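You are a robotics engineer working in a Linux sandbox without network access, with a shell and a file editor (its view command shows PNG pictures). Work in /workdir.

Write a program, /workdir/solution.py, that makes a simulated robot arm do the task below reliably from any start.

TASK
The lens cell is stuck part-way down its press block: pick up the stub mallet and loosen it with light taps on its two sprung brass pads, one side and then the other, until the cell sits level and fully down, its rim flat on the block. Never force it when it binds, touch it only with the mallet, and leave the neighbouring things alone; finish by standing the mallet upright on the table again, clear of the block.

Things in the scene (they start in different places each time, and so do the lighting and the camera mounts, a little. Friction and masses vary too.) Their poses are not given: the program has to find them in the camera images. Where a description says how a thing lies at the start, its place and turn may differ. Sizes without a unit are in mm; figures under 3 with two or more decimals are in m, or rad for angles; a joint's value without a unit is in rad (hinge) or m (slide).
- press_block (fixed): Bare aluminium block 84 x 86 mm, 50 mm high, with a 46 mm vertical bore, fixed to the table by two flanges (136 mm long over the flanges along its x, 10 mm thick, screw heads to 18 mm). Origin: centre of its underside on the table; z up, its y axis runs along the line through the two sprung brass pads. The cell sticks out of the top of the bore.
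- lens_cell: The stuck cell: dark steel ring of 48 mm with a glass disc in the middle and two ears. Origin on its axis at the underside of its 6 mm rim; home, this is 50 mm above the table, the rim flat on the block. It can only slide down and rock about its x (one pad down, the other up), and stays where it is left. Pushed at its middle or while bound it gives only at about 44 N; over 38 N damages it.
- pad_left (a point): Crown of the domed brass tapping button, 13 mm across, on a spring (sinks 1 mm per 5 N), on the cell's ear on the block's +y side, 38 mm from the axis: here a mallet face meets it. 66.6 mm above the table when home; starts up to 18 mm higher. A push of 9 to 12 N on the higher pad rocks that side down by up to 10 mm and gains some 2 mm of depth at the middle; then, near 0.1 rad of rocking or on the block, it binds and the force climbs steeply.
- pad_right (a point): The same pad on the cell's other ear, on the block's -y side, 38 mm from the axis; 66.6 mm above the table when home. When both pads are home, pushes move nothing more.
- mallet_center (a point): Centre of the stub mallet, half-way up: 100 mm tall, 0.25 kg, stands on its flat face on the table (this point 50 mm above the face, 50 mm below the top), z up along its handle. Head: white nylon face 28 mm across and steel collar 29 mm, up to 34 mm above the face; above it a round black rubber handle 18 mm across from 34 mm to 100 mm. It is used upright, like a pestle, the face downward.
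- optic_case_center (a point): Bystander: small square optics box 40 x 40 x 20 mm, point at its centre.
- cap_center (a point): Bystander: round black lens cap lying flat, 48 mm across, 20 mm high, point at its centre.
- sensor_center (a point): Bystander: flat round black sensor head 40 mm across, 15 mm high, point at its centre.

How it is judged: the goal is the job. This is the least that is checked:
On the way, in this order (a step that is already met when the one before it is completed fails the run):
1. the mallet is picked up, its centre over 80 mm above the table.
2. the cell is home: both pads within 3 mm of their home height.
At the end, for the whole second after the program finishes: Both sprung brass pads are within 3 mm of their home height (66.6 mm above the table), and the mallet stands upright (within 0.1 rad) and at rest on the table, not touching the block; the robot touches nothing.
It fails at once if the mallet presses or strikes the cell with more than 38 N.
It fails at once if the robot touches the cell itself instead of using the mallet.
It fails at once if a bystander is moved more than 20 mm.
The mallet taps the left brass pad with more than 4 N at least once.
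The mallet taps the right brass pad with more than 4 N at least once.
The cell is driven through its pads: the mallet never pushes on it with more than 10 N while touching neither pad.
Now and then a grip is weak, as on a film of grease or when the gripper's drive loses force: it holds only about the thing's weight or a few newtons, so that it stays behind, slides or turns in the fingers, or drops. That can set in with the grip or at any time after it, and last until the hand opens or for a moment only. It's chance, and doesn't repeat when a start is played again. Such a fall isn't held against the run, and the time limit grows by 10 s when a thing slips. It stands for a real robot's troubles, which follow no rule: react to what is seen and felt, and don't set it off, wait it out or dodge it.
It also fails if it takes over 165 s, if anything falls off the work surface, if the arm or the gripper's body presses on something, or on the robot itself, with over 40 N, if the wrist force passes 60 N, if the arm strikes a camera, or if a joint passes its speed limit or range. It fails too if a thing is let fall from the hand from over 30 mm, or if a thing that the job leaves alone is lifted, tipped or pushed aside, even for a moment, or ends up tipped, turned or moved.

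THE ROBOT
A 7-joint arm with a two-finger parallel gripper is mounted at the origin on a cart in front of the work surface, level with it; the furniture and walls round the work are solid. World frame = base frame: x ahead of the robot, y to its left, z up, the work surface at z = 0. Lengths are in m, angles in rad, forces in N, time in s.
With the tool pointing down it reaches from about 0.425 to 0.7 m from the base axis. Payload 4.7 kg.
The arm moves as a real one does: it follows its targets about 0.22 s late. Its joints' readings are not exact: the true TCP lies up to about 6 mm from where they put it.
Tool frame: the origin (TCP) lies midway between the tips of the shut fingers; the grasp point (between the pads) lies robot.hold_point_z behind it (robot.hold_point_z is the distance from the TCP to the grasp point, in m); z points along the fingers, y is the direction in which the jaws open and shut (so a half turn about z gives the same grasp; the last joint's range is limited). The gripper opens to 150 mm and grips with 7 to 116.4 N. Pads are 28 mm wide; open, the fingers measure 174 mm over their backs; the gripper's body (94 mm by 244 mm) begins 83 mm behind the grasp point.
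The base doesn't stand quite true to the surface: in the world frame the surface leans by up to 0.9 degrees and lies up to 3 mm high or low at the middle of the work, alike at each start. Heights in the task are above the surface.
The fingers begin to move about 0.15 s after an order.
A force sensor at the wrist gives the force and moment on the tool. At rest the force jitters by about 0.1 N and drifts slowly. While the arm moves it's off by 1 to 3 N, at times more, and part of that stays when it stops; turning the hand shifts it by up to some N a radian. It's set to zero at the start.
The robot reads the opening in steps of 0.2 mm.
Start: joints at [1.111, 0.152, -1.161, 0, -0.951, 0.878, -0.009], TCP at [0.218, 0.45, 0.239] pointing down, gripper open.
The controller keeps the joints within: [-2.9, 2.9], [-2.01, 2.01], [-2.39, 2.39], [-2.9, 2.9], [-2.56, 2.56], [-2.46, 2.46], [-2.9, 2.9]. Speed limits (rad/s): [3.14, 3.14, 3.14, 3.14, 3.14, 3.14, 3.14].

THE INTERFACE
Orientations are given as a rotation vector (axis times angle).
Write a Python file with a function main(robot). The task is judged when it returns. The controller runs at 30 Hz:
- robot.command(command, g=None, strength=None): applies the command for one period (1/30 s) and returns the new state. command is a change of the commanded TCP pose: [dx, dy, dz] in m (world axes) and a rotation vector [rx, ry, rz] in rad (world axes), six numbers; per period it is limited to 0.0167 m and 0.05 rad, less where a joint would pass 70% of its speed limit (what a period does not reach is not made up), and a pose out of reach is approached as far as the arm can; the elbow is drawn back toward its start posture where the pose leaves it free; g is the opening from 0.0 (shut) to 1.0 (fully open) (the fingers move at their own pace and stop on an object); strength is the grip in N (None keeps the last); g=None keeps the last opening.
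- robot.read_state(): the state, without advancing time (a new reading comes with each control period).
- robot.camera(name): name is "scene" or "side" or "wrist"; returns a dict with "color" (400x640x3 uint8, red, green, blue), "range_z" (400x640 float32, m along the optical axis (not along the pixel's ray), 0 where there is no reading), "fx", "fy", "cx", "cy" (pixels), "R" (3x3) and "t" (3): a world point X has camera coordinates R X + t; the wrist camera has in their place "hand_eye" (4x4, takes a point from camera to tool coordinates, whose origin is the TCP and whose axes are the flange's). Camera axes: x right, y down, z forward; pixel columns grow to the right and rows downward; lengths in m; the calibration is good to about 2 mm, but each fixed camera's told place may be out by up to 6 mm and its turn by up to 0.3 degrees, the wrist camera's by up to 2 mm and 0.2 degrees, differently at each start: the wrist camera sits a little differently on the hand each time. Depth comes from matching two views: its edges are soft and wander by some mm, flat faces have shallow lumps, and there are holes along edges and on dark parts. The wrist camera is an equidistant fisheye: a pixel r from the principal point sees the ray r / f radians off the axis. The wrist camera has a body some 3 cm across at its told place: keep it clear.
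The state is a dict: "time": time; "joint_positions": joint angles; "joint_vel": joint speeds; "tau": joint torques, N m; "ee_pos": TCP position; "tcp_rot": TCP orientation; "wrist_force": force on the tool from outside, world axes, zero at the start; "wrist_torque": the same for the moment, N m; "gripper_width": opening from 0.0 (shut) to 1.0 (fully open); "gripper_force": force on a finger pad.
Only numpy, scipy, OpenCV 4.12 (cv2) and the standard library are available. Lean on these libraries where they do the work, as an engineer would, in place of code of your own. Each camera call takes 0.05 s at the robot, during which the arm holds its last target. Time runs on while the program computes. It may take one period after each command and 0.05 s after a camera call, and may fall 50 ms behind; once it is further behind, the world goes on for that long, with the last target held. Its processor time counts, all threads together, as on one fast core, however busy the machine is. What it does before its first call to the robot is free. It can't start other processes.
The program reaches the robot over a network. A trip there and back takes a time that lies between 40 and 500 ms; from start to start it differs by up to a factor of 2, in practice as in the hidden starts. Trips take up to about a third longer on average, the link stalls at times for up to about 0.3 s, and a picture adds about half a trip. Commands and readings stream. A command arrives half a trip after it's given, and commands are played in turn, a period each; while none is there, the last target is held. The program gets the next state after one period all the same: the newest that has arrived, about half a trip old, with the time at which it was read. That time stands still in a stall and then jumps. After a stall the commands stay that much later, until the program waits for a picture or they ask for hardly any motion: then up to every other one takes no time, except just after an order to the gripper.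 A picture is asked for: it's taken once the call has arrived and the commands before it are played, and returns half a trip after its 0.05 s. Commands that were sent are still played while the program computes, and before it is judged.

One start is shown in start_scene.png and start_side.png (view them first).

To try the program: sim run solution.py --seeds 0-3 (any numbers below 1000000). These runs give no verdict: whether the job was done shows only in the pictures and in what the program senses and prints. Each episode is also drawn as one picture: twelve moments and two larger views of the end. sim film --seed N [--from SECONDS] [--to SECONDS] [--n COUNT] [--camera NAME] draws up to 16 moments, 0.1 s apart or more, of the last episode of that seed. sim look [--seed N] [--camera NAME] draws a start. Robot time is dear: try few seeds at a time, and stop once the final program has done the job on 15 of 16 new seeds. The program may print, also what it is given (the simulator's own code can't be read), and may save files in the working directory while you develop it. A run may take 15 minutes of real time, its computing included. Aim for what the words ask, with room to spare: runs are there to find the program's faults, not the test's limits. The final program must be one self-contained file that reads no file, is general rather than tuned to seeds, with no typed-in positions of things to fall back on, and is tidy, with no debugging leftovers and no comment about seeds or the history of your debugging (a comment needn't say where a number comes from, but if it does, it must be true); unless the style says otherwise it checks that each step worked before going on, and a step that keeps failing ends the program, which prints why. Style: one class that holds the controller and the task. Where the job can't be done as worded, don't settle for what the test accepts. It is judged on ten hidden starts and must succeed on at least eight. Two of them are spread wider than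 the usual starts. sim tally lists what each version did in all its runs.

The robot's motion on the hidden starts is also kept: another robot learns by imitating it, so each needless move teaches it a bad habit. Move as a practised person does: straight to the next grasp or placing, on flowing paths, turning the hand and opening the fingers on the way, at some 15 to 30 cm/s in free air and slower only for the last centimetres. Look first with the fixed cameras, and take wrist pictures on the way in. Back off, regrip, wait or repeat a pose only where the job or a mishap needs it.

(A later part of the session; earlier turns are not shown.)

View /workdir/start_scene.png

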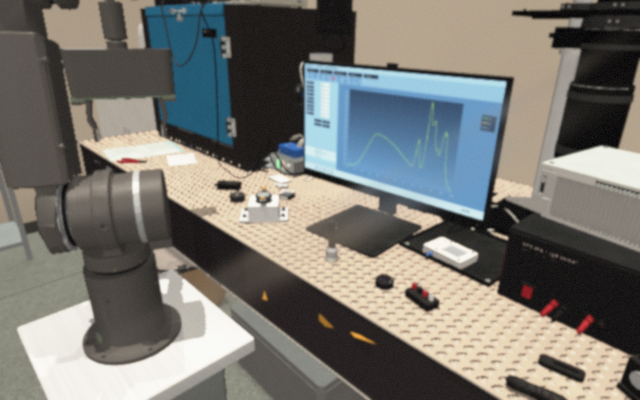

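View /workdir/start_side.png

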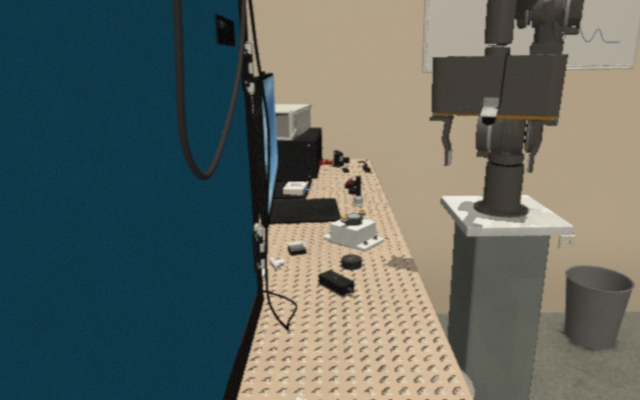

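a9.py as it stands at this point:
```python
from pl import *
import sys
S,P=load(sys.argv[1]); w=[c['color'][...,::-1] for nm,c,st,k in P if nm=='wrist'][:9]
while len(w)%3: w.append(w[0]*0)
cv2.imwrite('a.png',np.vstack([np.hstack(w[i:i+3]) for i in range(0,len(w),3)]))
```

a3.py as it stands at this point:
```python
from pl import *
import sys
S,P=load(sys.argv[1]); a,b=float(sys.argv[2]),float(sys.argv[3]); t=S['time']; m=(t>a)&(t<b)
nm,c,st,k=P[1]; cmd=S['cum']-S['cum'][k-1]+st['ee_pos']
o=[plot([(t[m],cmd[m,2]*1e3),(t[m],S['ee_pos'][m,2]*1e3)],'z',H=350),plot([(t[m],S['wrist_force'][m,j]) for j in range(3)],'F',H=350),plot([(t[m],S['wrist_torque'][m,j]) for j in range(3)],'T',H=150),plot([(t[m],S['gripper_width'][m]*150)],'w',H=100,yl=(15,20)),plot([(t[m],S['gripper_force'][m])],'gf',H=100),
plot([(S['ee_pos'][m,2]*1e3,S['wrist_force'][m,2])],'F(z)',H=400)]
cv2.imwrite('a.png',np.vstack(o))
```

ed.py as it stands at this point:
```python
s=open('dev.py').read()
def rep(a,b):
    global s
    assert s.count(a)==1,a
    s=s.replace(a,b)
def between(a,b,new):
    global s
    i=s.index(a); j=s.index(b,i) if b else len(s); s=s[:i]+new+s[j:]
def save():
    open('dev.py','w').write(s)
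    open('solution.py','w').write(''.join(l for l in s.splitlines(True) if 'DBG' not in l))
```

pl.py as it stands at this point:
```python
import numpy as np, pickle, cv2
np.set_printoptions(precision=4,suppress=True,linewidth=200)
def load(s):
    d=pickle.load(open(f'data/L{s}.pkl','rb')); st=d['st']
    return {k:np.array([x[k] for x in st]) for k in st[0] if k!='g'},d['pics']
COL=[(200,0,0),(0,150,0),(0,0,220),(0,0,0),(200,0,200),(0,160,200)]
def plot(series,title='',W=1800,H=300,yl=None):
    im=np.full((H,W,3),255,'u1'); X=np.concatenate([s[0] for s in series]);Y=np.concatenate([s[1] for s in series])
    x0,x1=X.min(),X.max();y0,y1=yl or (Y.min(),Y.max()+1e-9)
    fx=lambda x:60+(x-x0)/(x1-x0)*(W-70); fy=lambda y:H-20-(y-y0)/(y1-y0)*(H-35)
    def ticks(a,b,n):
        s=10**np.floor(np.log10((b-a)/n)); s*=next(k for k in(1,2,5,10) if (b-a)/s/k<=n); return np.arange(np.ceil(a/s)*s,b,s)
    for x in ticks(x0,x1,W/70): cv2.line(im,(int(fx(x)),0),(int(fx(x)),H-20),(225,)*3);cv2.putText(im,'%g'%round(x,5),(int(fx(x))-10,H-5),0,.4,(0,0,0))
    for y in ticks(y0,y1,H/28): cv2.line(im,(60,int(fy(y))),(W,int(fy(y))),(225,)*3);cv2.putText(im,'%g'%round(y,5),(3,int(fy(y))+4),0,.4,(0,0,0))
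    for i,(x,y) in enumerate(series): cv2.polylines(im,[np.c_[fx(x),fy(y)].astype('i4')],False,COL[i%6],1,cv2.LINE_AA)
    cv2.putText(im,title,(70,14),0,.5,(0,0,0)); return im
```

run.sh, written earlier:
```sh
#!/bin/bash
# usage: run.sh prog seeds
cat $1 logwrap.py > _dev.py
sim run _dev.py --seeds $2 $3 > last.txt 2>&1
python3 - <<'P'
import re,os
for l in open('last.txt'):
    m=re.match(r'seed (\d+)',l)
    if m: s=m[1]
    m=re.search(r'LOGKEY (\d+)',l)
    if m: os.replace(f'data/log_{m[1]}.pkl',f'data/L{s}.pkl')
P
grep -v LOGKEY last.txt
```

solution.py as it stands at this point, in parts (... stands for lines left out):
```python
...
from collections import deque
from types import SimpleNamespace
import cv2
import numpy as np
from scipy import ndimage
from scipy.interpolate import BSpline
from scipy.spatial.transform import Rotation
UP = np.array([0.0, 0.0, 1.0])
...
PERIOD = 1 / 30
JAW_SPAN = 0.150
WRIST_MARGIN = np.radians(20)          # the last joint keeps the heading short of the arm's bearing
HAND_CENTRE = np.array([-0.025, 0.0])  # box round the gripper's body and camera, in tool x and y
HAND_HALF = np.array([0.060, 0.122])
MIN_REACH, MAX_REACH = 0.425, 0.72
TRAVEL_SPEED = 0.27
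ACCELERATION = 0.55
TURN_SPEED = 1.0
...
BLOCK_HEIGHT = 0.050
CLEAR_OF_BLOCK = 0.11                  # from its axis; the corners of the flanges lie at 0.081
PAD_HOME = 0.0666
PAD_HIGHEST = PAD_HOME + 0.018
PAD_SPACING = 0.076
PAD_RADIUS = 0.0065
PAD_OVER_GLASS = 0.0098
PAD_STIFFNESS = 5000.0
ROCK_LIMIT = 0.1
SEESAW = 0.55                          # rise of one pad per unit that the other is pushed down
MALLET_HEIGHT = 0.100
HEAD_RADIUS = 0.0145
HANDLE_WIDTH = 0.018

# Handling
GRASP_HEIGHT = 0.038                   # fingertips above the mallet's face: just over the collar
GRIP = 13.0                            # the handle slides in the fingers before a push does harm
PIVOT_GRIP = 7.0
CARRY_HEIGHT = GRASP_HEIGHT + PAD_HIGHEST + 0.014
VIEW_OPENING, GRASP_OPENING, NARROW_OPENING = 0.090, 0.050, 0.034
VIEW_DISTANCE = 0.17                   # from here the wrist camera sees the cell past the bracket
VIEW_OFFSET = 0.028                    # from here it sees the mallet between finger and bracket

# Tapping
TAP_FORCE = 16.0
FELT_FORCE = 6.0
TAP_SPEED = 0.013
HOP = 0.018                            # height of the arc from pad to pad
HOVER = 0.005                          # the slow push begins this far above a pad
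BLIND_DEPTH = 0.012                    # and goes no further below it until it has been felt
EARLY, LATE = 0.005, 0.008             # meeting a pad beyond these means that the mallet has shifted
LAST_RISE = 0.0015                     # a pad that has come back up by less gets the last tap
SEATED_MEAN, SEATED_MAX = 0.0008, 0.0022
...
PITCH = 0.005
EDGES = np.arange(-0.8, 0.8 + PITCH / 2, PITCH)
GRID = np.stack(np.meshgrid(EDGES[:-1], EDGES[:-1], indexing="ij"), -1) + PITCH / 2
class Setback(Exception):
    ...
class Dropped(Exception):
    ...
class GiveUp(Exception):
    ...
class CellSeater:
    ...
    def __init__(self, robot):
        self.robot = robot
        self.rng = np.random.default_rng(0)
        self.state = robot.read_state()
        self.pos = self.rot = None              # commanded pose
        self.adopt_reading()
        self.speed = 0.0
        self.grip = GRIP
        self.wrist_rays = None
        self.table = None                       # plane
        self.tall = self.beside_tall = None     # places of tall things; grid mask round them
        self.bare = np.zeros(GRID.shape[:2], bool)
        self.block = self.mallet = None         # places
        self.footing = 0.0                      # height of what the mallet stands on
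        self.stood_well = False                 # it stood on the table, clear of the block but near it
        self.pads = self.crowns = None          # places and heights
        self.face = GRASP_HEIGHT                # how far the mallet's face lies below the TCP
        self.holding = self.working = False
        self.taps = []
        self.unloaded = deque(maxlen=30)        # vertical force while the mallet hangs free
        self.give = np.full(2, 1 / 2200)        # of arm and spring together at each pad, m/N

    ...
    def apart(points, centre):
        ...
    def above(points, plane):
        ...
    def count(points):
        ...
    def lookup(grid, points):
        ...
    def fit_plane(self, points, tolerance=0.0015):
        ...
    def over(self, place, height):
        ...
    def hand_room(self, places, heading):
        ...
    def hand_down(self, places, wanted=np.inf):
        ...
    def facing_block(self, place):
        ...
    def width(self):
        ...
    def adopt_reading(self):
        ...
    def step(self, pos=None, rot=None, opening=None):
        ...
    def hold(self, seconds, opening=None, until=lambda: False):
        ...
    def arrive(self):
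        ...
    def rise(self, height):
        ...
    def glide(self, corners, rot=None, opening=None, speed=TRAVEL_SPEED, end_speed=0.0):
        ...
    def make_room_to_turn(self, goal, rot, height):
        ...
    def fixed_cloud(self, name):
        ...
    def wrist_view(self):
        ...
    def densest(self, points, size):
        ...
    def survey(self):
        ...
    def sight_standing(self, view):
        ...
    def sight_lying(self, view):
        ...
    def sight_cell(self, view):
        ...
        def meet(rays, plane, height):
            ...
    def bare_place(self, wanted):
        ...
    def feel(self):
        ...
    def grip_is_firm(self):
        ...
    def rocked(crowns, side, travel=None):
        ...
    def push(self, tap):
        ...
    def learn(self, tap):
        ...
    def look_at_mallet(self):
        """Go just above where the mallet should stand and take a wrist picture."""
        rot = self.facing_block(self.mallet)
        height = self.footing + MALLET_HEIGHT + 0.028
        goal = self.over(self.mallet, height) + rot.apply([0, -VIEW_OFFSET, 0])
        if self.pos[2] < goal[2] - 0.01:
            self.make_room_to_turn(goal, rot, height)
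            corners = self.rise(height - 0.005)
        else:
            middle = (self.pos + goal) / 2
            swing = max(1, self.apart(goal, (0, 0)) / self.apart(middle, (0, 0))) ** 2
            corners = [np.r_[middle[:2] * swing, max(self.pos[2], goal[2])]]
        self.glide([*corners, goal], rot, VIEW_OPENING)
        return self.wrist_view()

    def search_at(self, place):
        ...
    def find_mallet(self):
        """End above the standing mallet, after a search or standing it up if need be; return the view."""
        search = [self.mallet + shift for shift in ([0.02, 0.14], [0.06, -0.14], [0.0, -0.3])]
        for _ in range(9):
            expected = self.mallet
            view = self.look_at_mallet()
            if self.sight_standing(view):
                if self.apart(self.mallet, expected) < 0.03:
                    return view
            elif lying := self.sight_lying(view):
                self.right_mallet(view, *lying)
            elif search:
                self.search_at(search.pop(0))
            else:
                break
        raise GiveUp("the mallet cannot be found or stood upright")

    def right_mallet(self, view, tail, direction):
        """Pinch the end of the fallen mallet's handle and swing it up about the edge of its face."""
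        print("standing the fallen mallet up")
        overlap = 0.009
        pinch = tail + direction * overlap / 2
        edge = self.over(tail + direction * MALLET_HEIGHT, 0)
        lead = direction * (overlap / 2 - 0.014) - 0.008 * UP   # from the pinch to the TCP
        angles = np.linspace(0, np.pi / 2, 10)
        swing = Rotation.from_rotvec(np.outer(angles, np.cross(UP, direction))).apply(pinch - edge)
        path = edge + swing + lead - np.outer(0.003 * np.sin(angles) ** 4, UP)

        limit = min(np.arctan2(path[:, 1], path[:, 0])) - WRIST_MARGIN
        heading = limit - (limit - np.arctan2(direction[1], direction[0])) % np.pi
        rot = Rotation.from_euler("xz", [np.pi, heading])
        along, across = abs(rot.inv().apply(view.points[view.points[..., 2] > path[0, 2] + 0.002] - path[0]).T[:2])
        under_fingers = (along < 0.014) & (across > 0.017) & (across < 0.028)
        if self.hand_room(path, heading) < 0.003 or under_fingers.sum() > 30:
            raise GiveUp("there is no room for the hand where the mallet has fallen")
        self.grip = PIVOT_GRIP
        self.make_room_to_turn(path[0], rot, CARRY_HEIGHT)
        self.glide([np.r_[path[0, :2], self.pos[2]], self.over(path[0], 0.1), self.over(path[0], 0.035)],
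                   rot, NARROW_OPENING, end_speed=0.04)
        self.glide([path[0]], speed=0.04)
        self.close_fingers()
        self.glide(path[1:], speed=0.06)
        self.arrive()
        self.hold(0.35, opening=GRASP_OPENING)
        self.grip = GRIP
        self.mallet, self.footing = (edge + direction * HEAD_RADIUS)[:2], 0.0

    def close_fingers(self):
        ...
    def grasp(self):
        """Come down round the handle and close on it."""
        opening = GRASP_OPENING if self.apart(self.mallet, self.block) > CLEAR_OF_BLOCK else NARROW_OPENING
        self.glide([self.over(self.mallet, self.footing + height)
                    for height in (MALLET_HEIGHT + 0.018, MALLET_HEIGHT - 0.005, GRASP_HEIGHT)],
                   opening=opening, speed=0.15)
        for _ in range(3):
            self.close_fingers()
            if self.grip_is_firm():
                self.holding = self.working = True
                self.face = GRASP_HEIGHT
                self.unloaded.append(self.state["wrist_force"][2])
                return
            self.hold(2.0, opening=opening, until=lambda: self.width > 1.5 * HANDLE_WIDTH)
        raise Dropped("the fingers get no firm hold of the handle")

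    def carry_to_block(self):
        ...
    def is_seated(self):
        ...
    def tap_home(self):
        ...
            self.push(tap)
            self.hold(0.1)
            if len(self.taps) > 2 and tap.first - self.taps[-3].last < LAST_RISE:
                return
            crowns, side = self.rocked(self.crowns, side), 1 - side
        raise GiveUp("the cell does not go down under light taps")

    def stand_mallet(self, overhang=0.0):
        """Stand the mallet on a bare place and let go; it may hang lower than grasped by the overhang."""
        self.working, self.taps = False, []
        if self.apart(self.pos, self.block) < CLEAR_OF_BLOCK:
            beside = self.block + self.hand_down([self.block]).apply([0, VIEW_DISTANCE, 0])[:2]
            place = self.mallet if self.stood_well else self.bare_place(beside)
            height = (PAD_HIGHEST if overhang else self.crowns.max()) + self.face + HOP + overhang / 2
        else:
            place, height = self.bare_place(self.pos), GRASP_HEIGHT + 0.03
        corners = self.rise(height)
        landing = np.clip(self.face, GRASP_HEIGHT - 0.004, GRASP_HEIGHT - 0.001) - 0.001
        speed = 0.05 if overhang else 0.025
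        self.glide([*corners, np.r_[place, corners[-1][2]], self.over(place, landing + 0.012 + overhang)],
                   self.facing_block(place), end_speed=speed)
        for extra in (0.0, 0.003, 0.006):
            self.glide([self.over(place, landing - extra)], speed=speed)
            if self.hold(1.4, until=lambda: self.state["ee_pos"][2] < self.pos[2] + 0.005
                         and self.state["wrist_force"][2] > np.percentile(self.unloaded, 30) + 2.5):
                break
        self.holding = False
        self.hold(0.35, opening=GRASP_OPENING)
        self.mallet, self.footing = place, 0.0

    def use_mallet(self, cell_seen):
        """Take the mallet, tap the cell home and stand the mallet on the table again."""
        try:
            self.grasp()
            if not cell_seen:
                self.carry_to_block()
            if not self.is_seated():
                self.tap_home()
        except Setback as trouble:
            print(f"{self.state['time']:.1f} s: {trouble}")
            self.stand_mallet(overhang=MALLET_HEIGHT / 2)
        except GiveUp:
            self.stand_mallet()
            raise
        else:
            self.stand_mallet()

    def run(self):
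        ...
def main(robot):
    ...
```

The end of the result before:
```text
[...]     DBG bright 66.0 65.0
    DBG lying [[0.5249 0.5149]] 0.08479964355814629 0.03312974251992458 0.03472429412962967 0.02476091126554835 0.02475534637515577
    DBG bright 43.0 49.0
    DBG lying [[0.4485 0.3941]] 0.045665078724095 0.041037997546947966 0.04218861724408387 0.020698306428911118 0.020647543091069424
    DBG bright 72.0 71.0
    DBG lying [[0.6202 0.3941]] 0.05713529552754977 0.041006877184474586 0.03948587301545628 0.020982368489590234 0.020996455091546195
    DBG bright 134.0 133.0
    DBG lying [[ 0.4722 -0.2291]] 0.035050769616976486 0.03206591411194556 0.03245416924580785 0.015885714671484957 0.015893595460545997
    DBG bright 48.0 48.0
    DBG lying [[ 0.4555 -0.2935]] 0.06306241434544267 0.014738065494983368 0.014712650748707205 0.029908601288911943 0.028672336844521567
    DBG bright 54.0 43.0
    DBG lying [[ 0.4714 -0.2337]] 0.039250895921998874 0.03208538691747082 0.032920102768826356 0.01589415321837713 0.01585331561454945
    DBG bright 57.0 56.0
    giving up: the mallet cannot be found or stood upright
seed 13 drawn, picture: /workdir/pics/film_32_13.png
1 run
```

```bash
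cd /workdir; sim film --seed 13 --from 15.8 --to 23.3 --n 16 --camera side; python3 a9.py 13; cp a.png c.png; cp $(ls -t pics/part* | head -1) b.png; python3 a3.py 9 6 18
```

View /workdir/c.png

View /workdir/b.png

View /workdir/a.png

```text
picture: /workdir/pics/part_4_13.png
```

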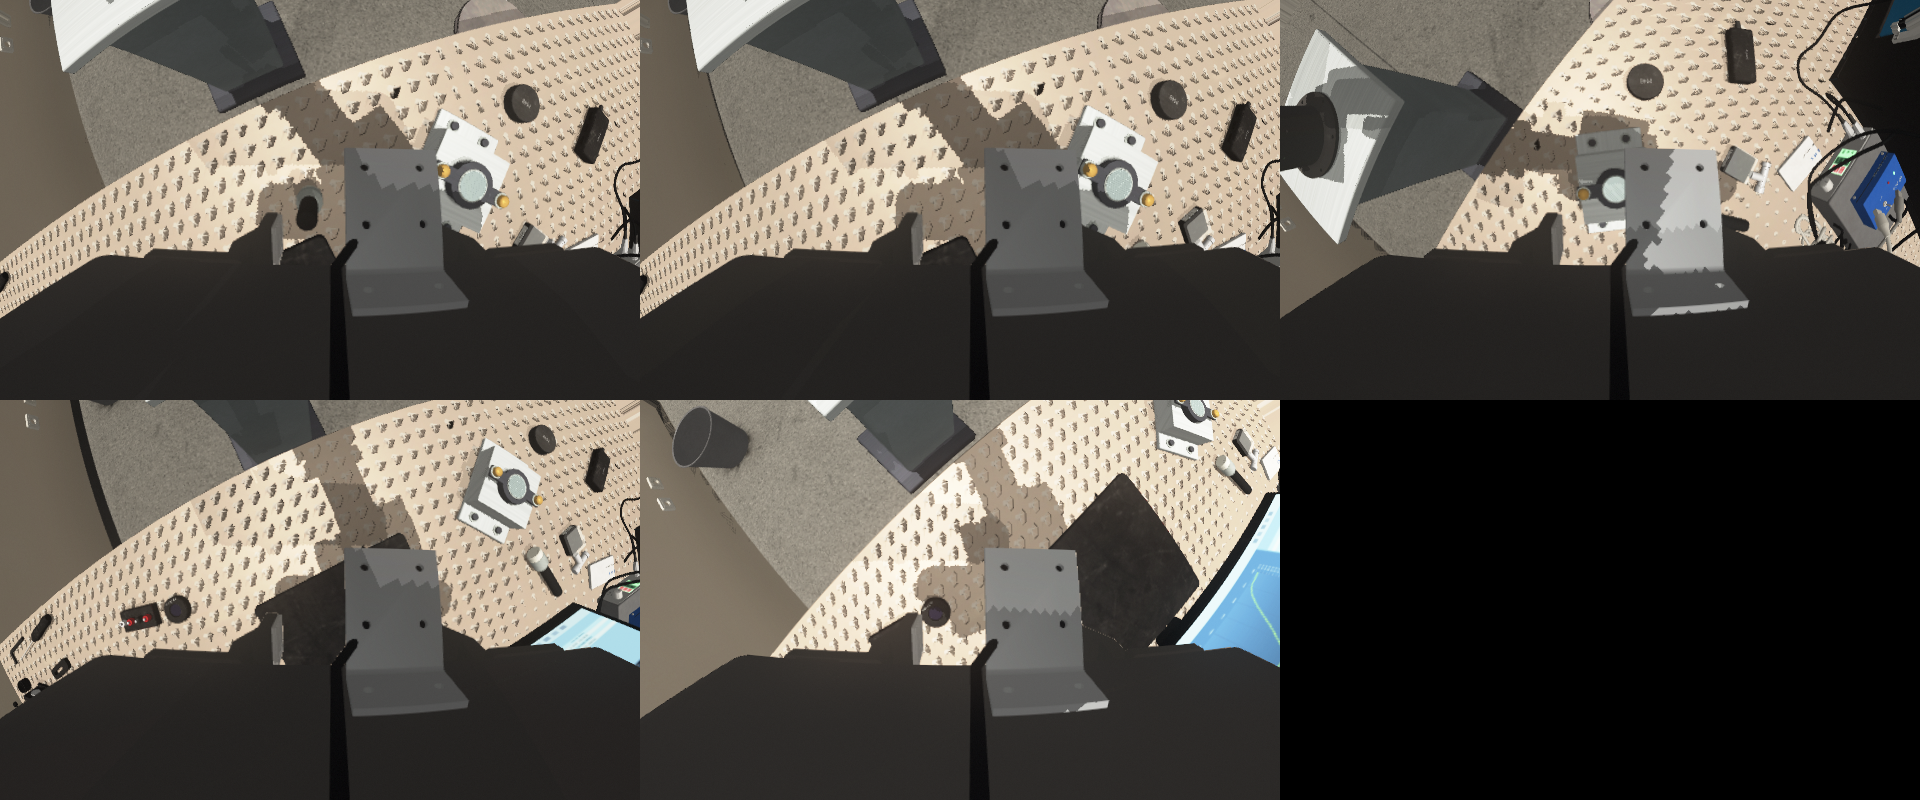

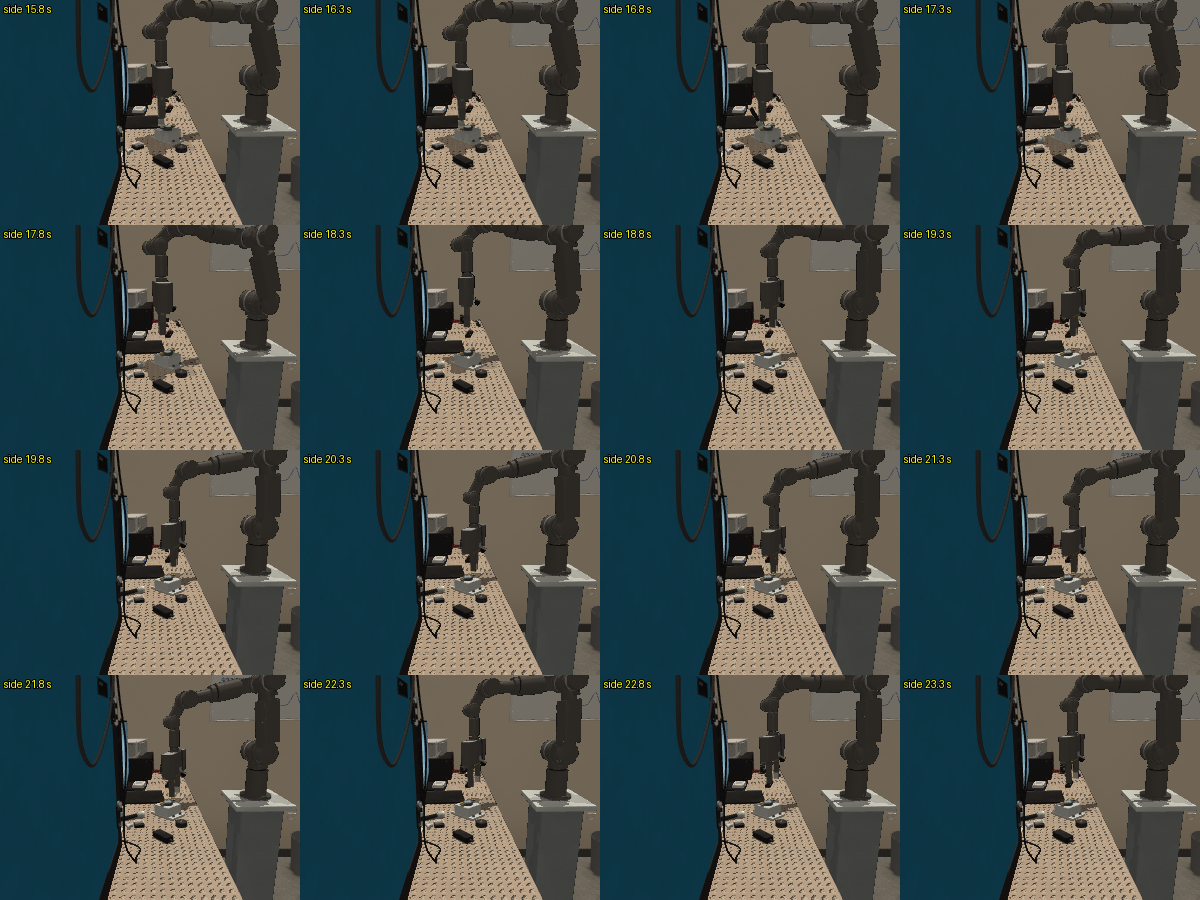

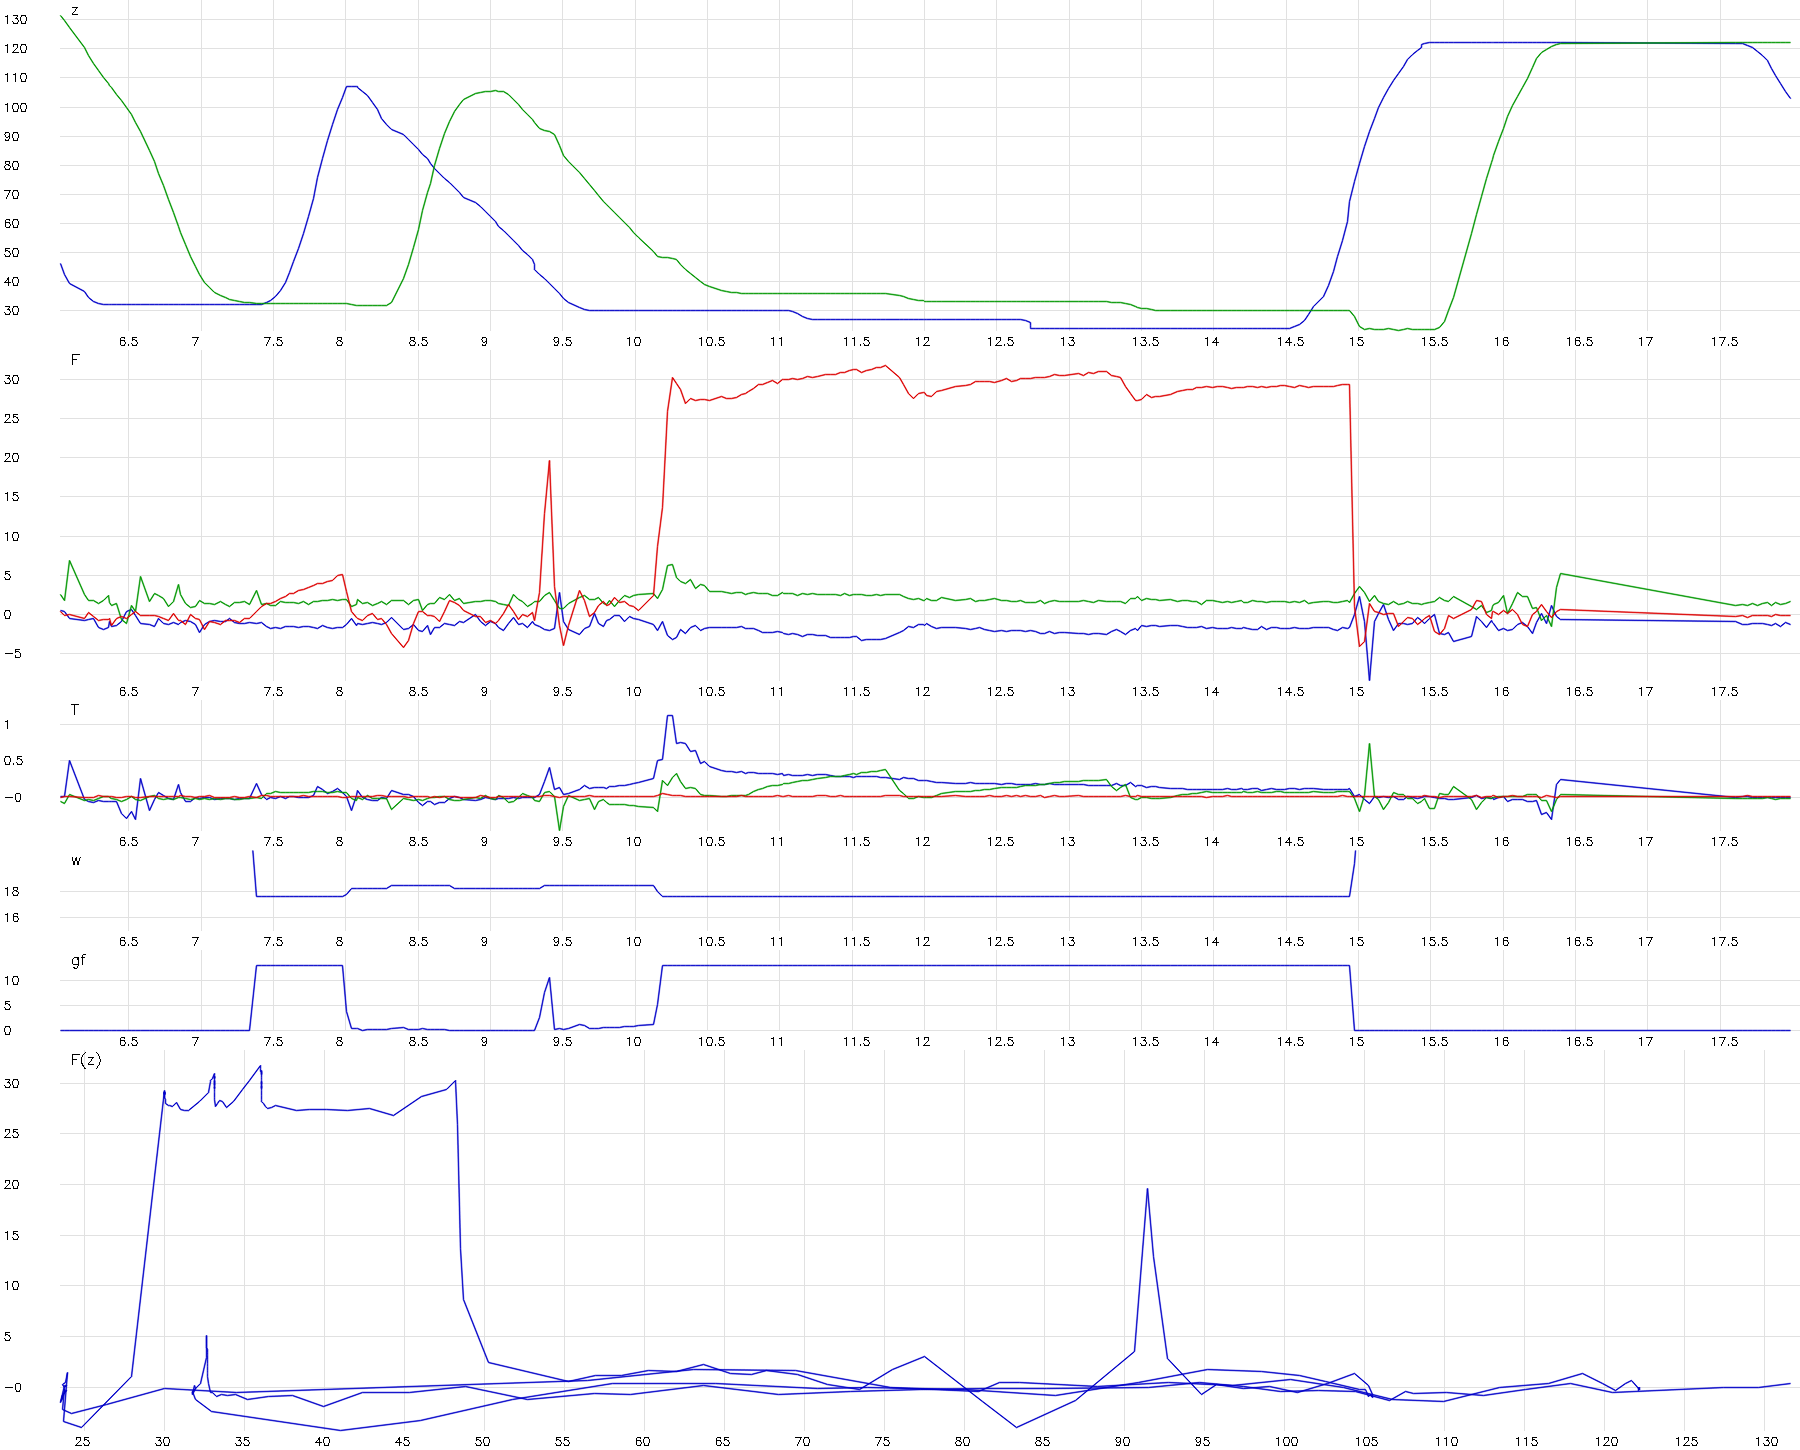

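```bash
cd /workdir; python3 - <<'E'
from ed import *
between("    def stand_mallet","    def use_mallet",'''    def back_off(self):
        """After a setback, lift off the block and feel whether the mallet is still held."""
        self.working, self.taps = False, []
        self.hold(0.1)
        if self.apart(self.pos, self.block) < CLEAR_OF_BLOCK:
            self.glide(self.rise(PAD_HIGHEST + MALLET_HEIGHT), speed=0.12)
        self.arrive()
        self.hold(0.4)

    def stand_mallet(self, overhang=0.0):
        """Stand the mallet on a bare place and let go; it may hang lower than grasped by the overhang."""
        self.working, self.taps = False, []
        if self.apart(self.pos, self.block) < CLEAR_OF_BLOCK:
            beside = self.block + self.hand_down([self.block]).apply([0, VIEW_DISTANCE, 0])[:2]
            place = self.mallet if self.stood_well else self.bare_place(beside)
            corners = self.rise(self.crowns.max() + self.face + HOP if not overhang else 0)
        else:
            place, corners = self.bare_place(self.pos), self.rise(0)
        landing = np.clip(self.face, GRASP_HEIGHT - 0.004, GRASP_HEIGHT - 0.001) - 0.001
        slow_from = min(landing + 0.012 + overhang, self.above(corners[-1], self.table))
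        speed = 0.05 if overhang else 0.025
        self.glide([*corners, np.r_[place, corners[-1][2]], self.over(place, slow_from)],
                   self.facing_block(place), end_speed=speed)
        if overhang:
            self.arrive()
            self.grip = LOOSE_GRIP
        unloaded = np.median(self.unloaded)

        def landed():
            return self.state["ee_pos"][2] < self.pos[2] + 0.005 and self.state["wrist_force"][2] > unloaded + 2.5

        for extra in (0.0, 0.003):
            self.glide([self.over(place, landing - extra)], speed=speed)
            if self.hold(1.4, until=landed) or self.state["wrist_force"][2] > unloaded + 2:
                break
        print("DBG stand", self.state["time"], extra)
        self.holding = False
        self.hold(0.35, opening=GRASP_OPENING)
        self.mallet, self.footing = place, 0.0

''')
import ed
ed.s=ed.s.replace("PIVOT_GRIP","LOOSE_GRIP")
rep("            self.stand_mallet(overhang","            self.back_off()\n            self.stand_mallet(overhang")
rep('''        self.grip = GRIP
        self.mallet, self.footing = (edge''','''        self.mallet, self.footing = (edge''')
rep('''        opening = GRASP_OPENING if self''','''        self.grip = GRIP
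        opening = GRASP_OPENING if self''')
rep("        rot = self.facing_block(self.mallet)\n","        rot = self.hand_down([self.mallet]) if self.footing > HEAD_RADIUS else self.facing_block(self.mallet)\n")
rep("search = [self.mallet + shift for shift in ([0.02, 0.14], [0.06, -0.14], [0.0, -0.3])]","search = [self.mallet + [0.02, 0.12], self.block + [0.06, 0.17], self.mallet + [0.06, -0.14]]")
save()
E
./run.sh dev.py 100-107 | grep -v "drawn\|printed\|DBG drift\|DBG tap \|DBG cell\|DBG grasp" | cut -c1-150
cat > chk.py <<'E'
from pl import *
import sys
for s in sys.argv[1:]:
    S,P=load(s); w=S['gripper_width']*150; h=np.flatnonzero((w<18.6))[4:-2]; t=S['time']
    d=np.array([(st['ee_pos']-S['cum'][k-1])*1e3-[218,450.1,238.8] for nm,c,st,k in P if k])
    print(s,'gf %.1f..%.1f'%(S['gripper_force'][h].min(),S['gripper_force'][h].max()),'w %.1f..%.1f'%(w[h].min(),w[h].max()),'Fz max %.1f'%S['wrist_force'][:,2].max(),'putdown %.1f'%S['wrist_force'][h[-45:],2].max(),'j7 %.2f'%S['joint_positions'][:,6].min(),'drift %.1f'%abs(d).max(),'xmax %.3f'%S['ee_pos'][:,0].max(),len(P))
E
python3 chk.py 3 4 5 6 7 8 11 12 15 10{0..7}
```

```text
seed 100: ran (45.3 s, 0.08 s of it while the program computed)
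  peaks (forces smoothed over 0.04 s; joint_speed as a share of its limit): {'wrist_N': 15.47, 'joint_speed': 0.39}
    DBG mallet 5.175 [ 0.4603 -0.0864] [455.1669 -79.4435] 8.553248405456543 0.1001444271755561 330
    DBG surprise 7.0
    13.2 s: the mallet did not meet the pad where it should
    DBG room 0.045
    DBG stand 19.525 0.0
    DBG mallet 22.3417 [0.4625 0.1125] [462.7906 112.3551] 9.200017929077148 0.10034465012917933 363
    DBG taps 4 0.000653820785656789
    DBG stand 40.675 0.0
    DBG mallet 43.6167 [0.4628 0.1124] [462.3309 111.4738] 9.0100736618042 0.10025947291401817 358
    cell seated: pads at 66.5 and 68.0 mm
seed 101: ran (36.46 s, 0.14 s of it while the program computed)
  peaks (forces smoothed over 0.04 s; joint_speed as a share of its limit): {'wrist_N': 27.97, 'joint_speed': 0.48}
    DBG mallet 4.825 [0.4355 0.1086] [436.7266 101.352 ] 8.904553413391113 0.10069220780838872 267
    DBG taps 7 0.0007399120777376311
    DBG stand 31.675 0.0
    DBG mallet 34.8333 [0.4367 0.1014] [436.6655 100.283 ] 8.251765251159668 0.10085437093743488 284
    cell seated: pads at 66.8 and 66.7 mm
seed 102: ran (39.26 s, 0.06 s of it while the program computed)
  peaks (forces smoothed over 0.04 s; joint_speed as a share of its limit): {'wrist_N': 15.75, 'joint_speed': 0.41}
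    DBG mallet 5.3 [ 0.4623 -0.0618] [459.8884 -60.8649] 8.531907081604004 0.10064289442091442 289
    DBG taps 7 0.0012018820064543245
    DBG room 0.045
    DBG stand 34.3833 0.0
    DBG mallet 37.5417 [0.4425 0.0425] [442.5053  44.0597] 8.727129936218262 0.10032878601393036 268
    cell seated: pads at 66.8 and 67.0 mm
seed 103: ran (45.12 s, 0.08 s of it while the program computed)
  peaks (forces smoothed over 0.04 s; joint_speed as a share of its limit): {'wrist_N': 14.66, 'joint_speed': 0.31}
    DBG mallet 5.825 [ 0.3832 -0.2267] [ 390.2364 -222.6538] 9.27252197265625 0.10024577841377089 365
    DBG taps 9 0.0012215166309983844
    DBG room 0.045
    DBG stand 40.4667 0.0
    DBG mallet 43.4 [0.4625 0.0475] [461.3199  49.3674] 8.528547286987305 0.10020540614465451 317
    cell seated: pads at 66.7 and 66.9 mm
seed 104: ran (39.73 s, 0.07 s of it while the program computed)
  peaks (forces smoothed over 0.04 s; joint_speed as a share of its limit): {'wrist_N': 15.42, 'joint_speed': 0.44}
    DBG mallet 5.0417 [0.4375 0.0193] [438.7625  17.9711] 9.20633316040039 0.10059989342644675 337
    DBG taps 7 9.562642986341019e-05
    DBG room 0.045
    DBG stand 35.0417 0.0
    DBG mallet 37.975 [0.4575 0.1025] [457.2723 102.4253] 9.50045108795166 0.1004424877751072 363
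    cell seated: pads at 67.2 and 65.8 mm
seed 105: ran (44.1 s, 0.08 s of it while the program computed)
  peaks (forces smoothed over 0.04 s; joint_speed as a share of its limit): {'wrist_N': 13.73, 'joint_speed': 0.37}
    DBG mallet 5.2667 [ 0.4156 -0.1364] [ 418.6026 -130.983 ] 8.403275489807129 0.1002439914972248 253
    DBG taps 9 0.001087836865646924
    DBG room 0.045
    DBG stand 39.3 0.0
    DBG mallet 42.3333 [0.4625 0.1175] [463.1151 119.2735] 9.030029296875 0.10047642976799301 228
    cell seated: pads at 66.9 and 66.8 mm
seed 106: ran (43.84 s, 0.07 s of it while the program computed)
  peaks (forces smoothed over 0.04 s; joint_speed as a share of its limit): {'wrist_N': 14.6, 'joint_speed': 0.36}
    DBG mallet 5.4333 [ 0.4027 -0.1558] [ 403.2489 -153.511 ] 8.487709045410156 0.10016583831652194 314
    DBG taps 9 0.0014267384445138115
    DBG room 0.045
    DBG stand 39.3 0.0
    DBG mallet 42.175 [ 0.4225 -0.0775] [422.3797 -76.9761] 8.464228630065918 0.10014317259423659 328
    cell seated: pads at 66.7 and 67.0 mm
seed 107: stopped at 3.30 s: the arm or the gripper's body pressed on something with over 40 N (gripper body/arm wrist3 on monitor_c0) (3.3 s)
  peaks (forces smoothed over 0.04 s; joint_speed as a share of its limit): {'wrist_N': 43.58, 'joint_speed': 0.55}
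8 run
3 gf 13.0..13.0 w 17.6..17.6 Fz max 16.0 putdown 9.9 j7 -2.83 drift 0.8 xmax 0.586 5
4 gf 12.9..13.1 w 17.6..17.6 Fz max 16.4 putdown 10.1 j7 -2.83 drift 0.3 xmax 0.629 5
5 gf 13.0..13.0 w 17.6..17.6 Fz max 21.5 putdown 9.7 j7 -2.82 drift 2.2 xmax 0.559 5
6 gf 12.8..13.0 w 17.6..17.8 Fz max 17.6 putdown 11.2 j7 -2.82 drift 0.4 xmax 0.478 5
7 gf 13.0..13.0 w 17.6..17.6 Fz max 15.4 putdown 12.0 j7 -2.82 drift 0.3 xmax 0.502 5
8 gf 13.0..13.0 w 17.6..17.6 Fz max 15.1 putdown 12.2 j7 -2.82 drift 0.3 xmax 0.488 3
11 gf 13.0..13.0 w 17.6..17.6 Fz max 15.3 putdown 10.6 j7 -2.80 drift 1.1 xmax 0.536 3
12 gf 12.9..13.0 w 17.6..17.6 Fz max 14.5 putdown 9.5 j7 -2.81 drift 1.9 xmax 0.504 4
15 gf 2.5..13.1 w 17.6..18.0 Fz max 19.5 putdown 10.5 j7 -2.82 drift 2.5 xmax 0.538 5
100 gf 0.5..13.0 w 17.6..18.0 Fz max 16.0 putdown 10.4 j7 -2.80 drift 0.8 xmax 0.507 5
101 gf 13.0..13.0 w 17.6..17.6 Fz max 27.6 putdown 27.6 j7 -2.80 drift 0.3 xmax 0.513 3
102 gf 13.0..13.0 w 17.6..17.6 Fz max 15.9 putdown 15.2 j7 -2.81 drift 0.4 xmax 0.494 4
103 gf 12.9..13.0 w 17.6..17.6 Fz max 14.6 putdown 10.6 j7 -2.80 drift 0.9 xmax 0.532 4
104 gf 13.0..13.0 w 17.6..17.6 Fz max 15.6 putdown 14.2 j7 -2.80 drift 0.3 xmax 0.601 4
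105 gf 13.0..13.0 w 17.6..17.6 Fz max 14.2 putdown 9.2 j7 -2.81 drift 0.8 xmax 0.466 4
106 gf 13.0..13.0 w 17.6..17.6 Fz max 15.2 putdown 10.6 j7 -2.81 drift 0.7 xmax 0.494 4
Traceback (most recent call last):
  File "/workdir/chk.py", line 6, in <module>
    print(s,'gf %.1f..%.1f'%(S['gripper_force'][h].min(),S['gripper_force'][h].max()),'w %.1f..%.1f'%(w[h].min(),w[h].max()),'Fz max %.1f'%S['wrist_force'][:,2].max(),'putdown %.1f'%S['wrist_force'][h[-45:],2].max(),'j7 %.2f'%S['joint_positions'][:,6].min(),'drift %.1f'%abs(d).max(),'xmax %.3f'%S['ee_pos'][:,0].max(),len(P))
                             ~~~~~~~~~~~~~~~~~~~~~~~~~^^
ValueError: zero-size array to reduction operation minimum which has no identity
```

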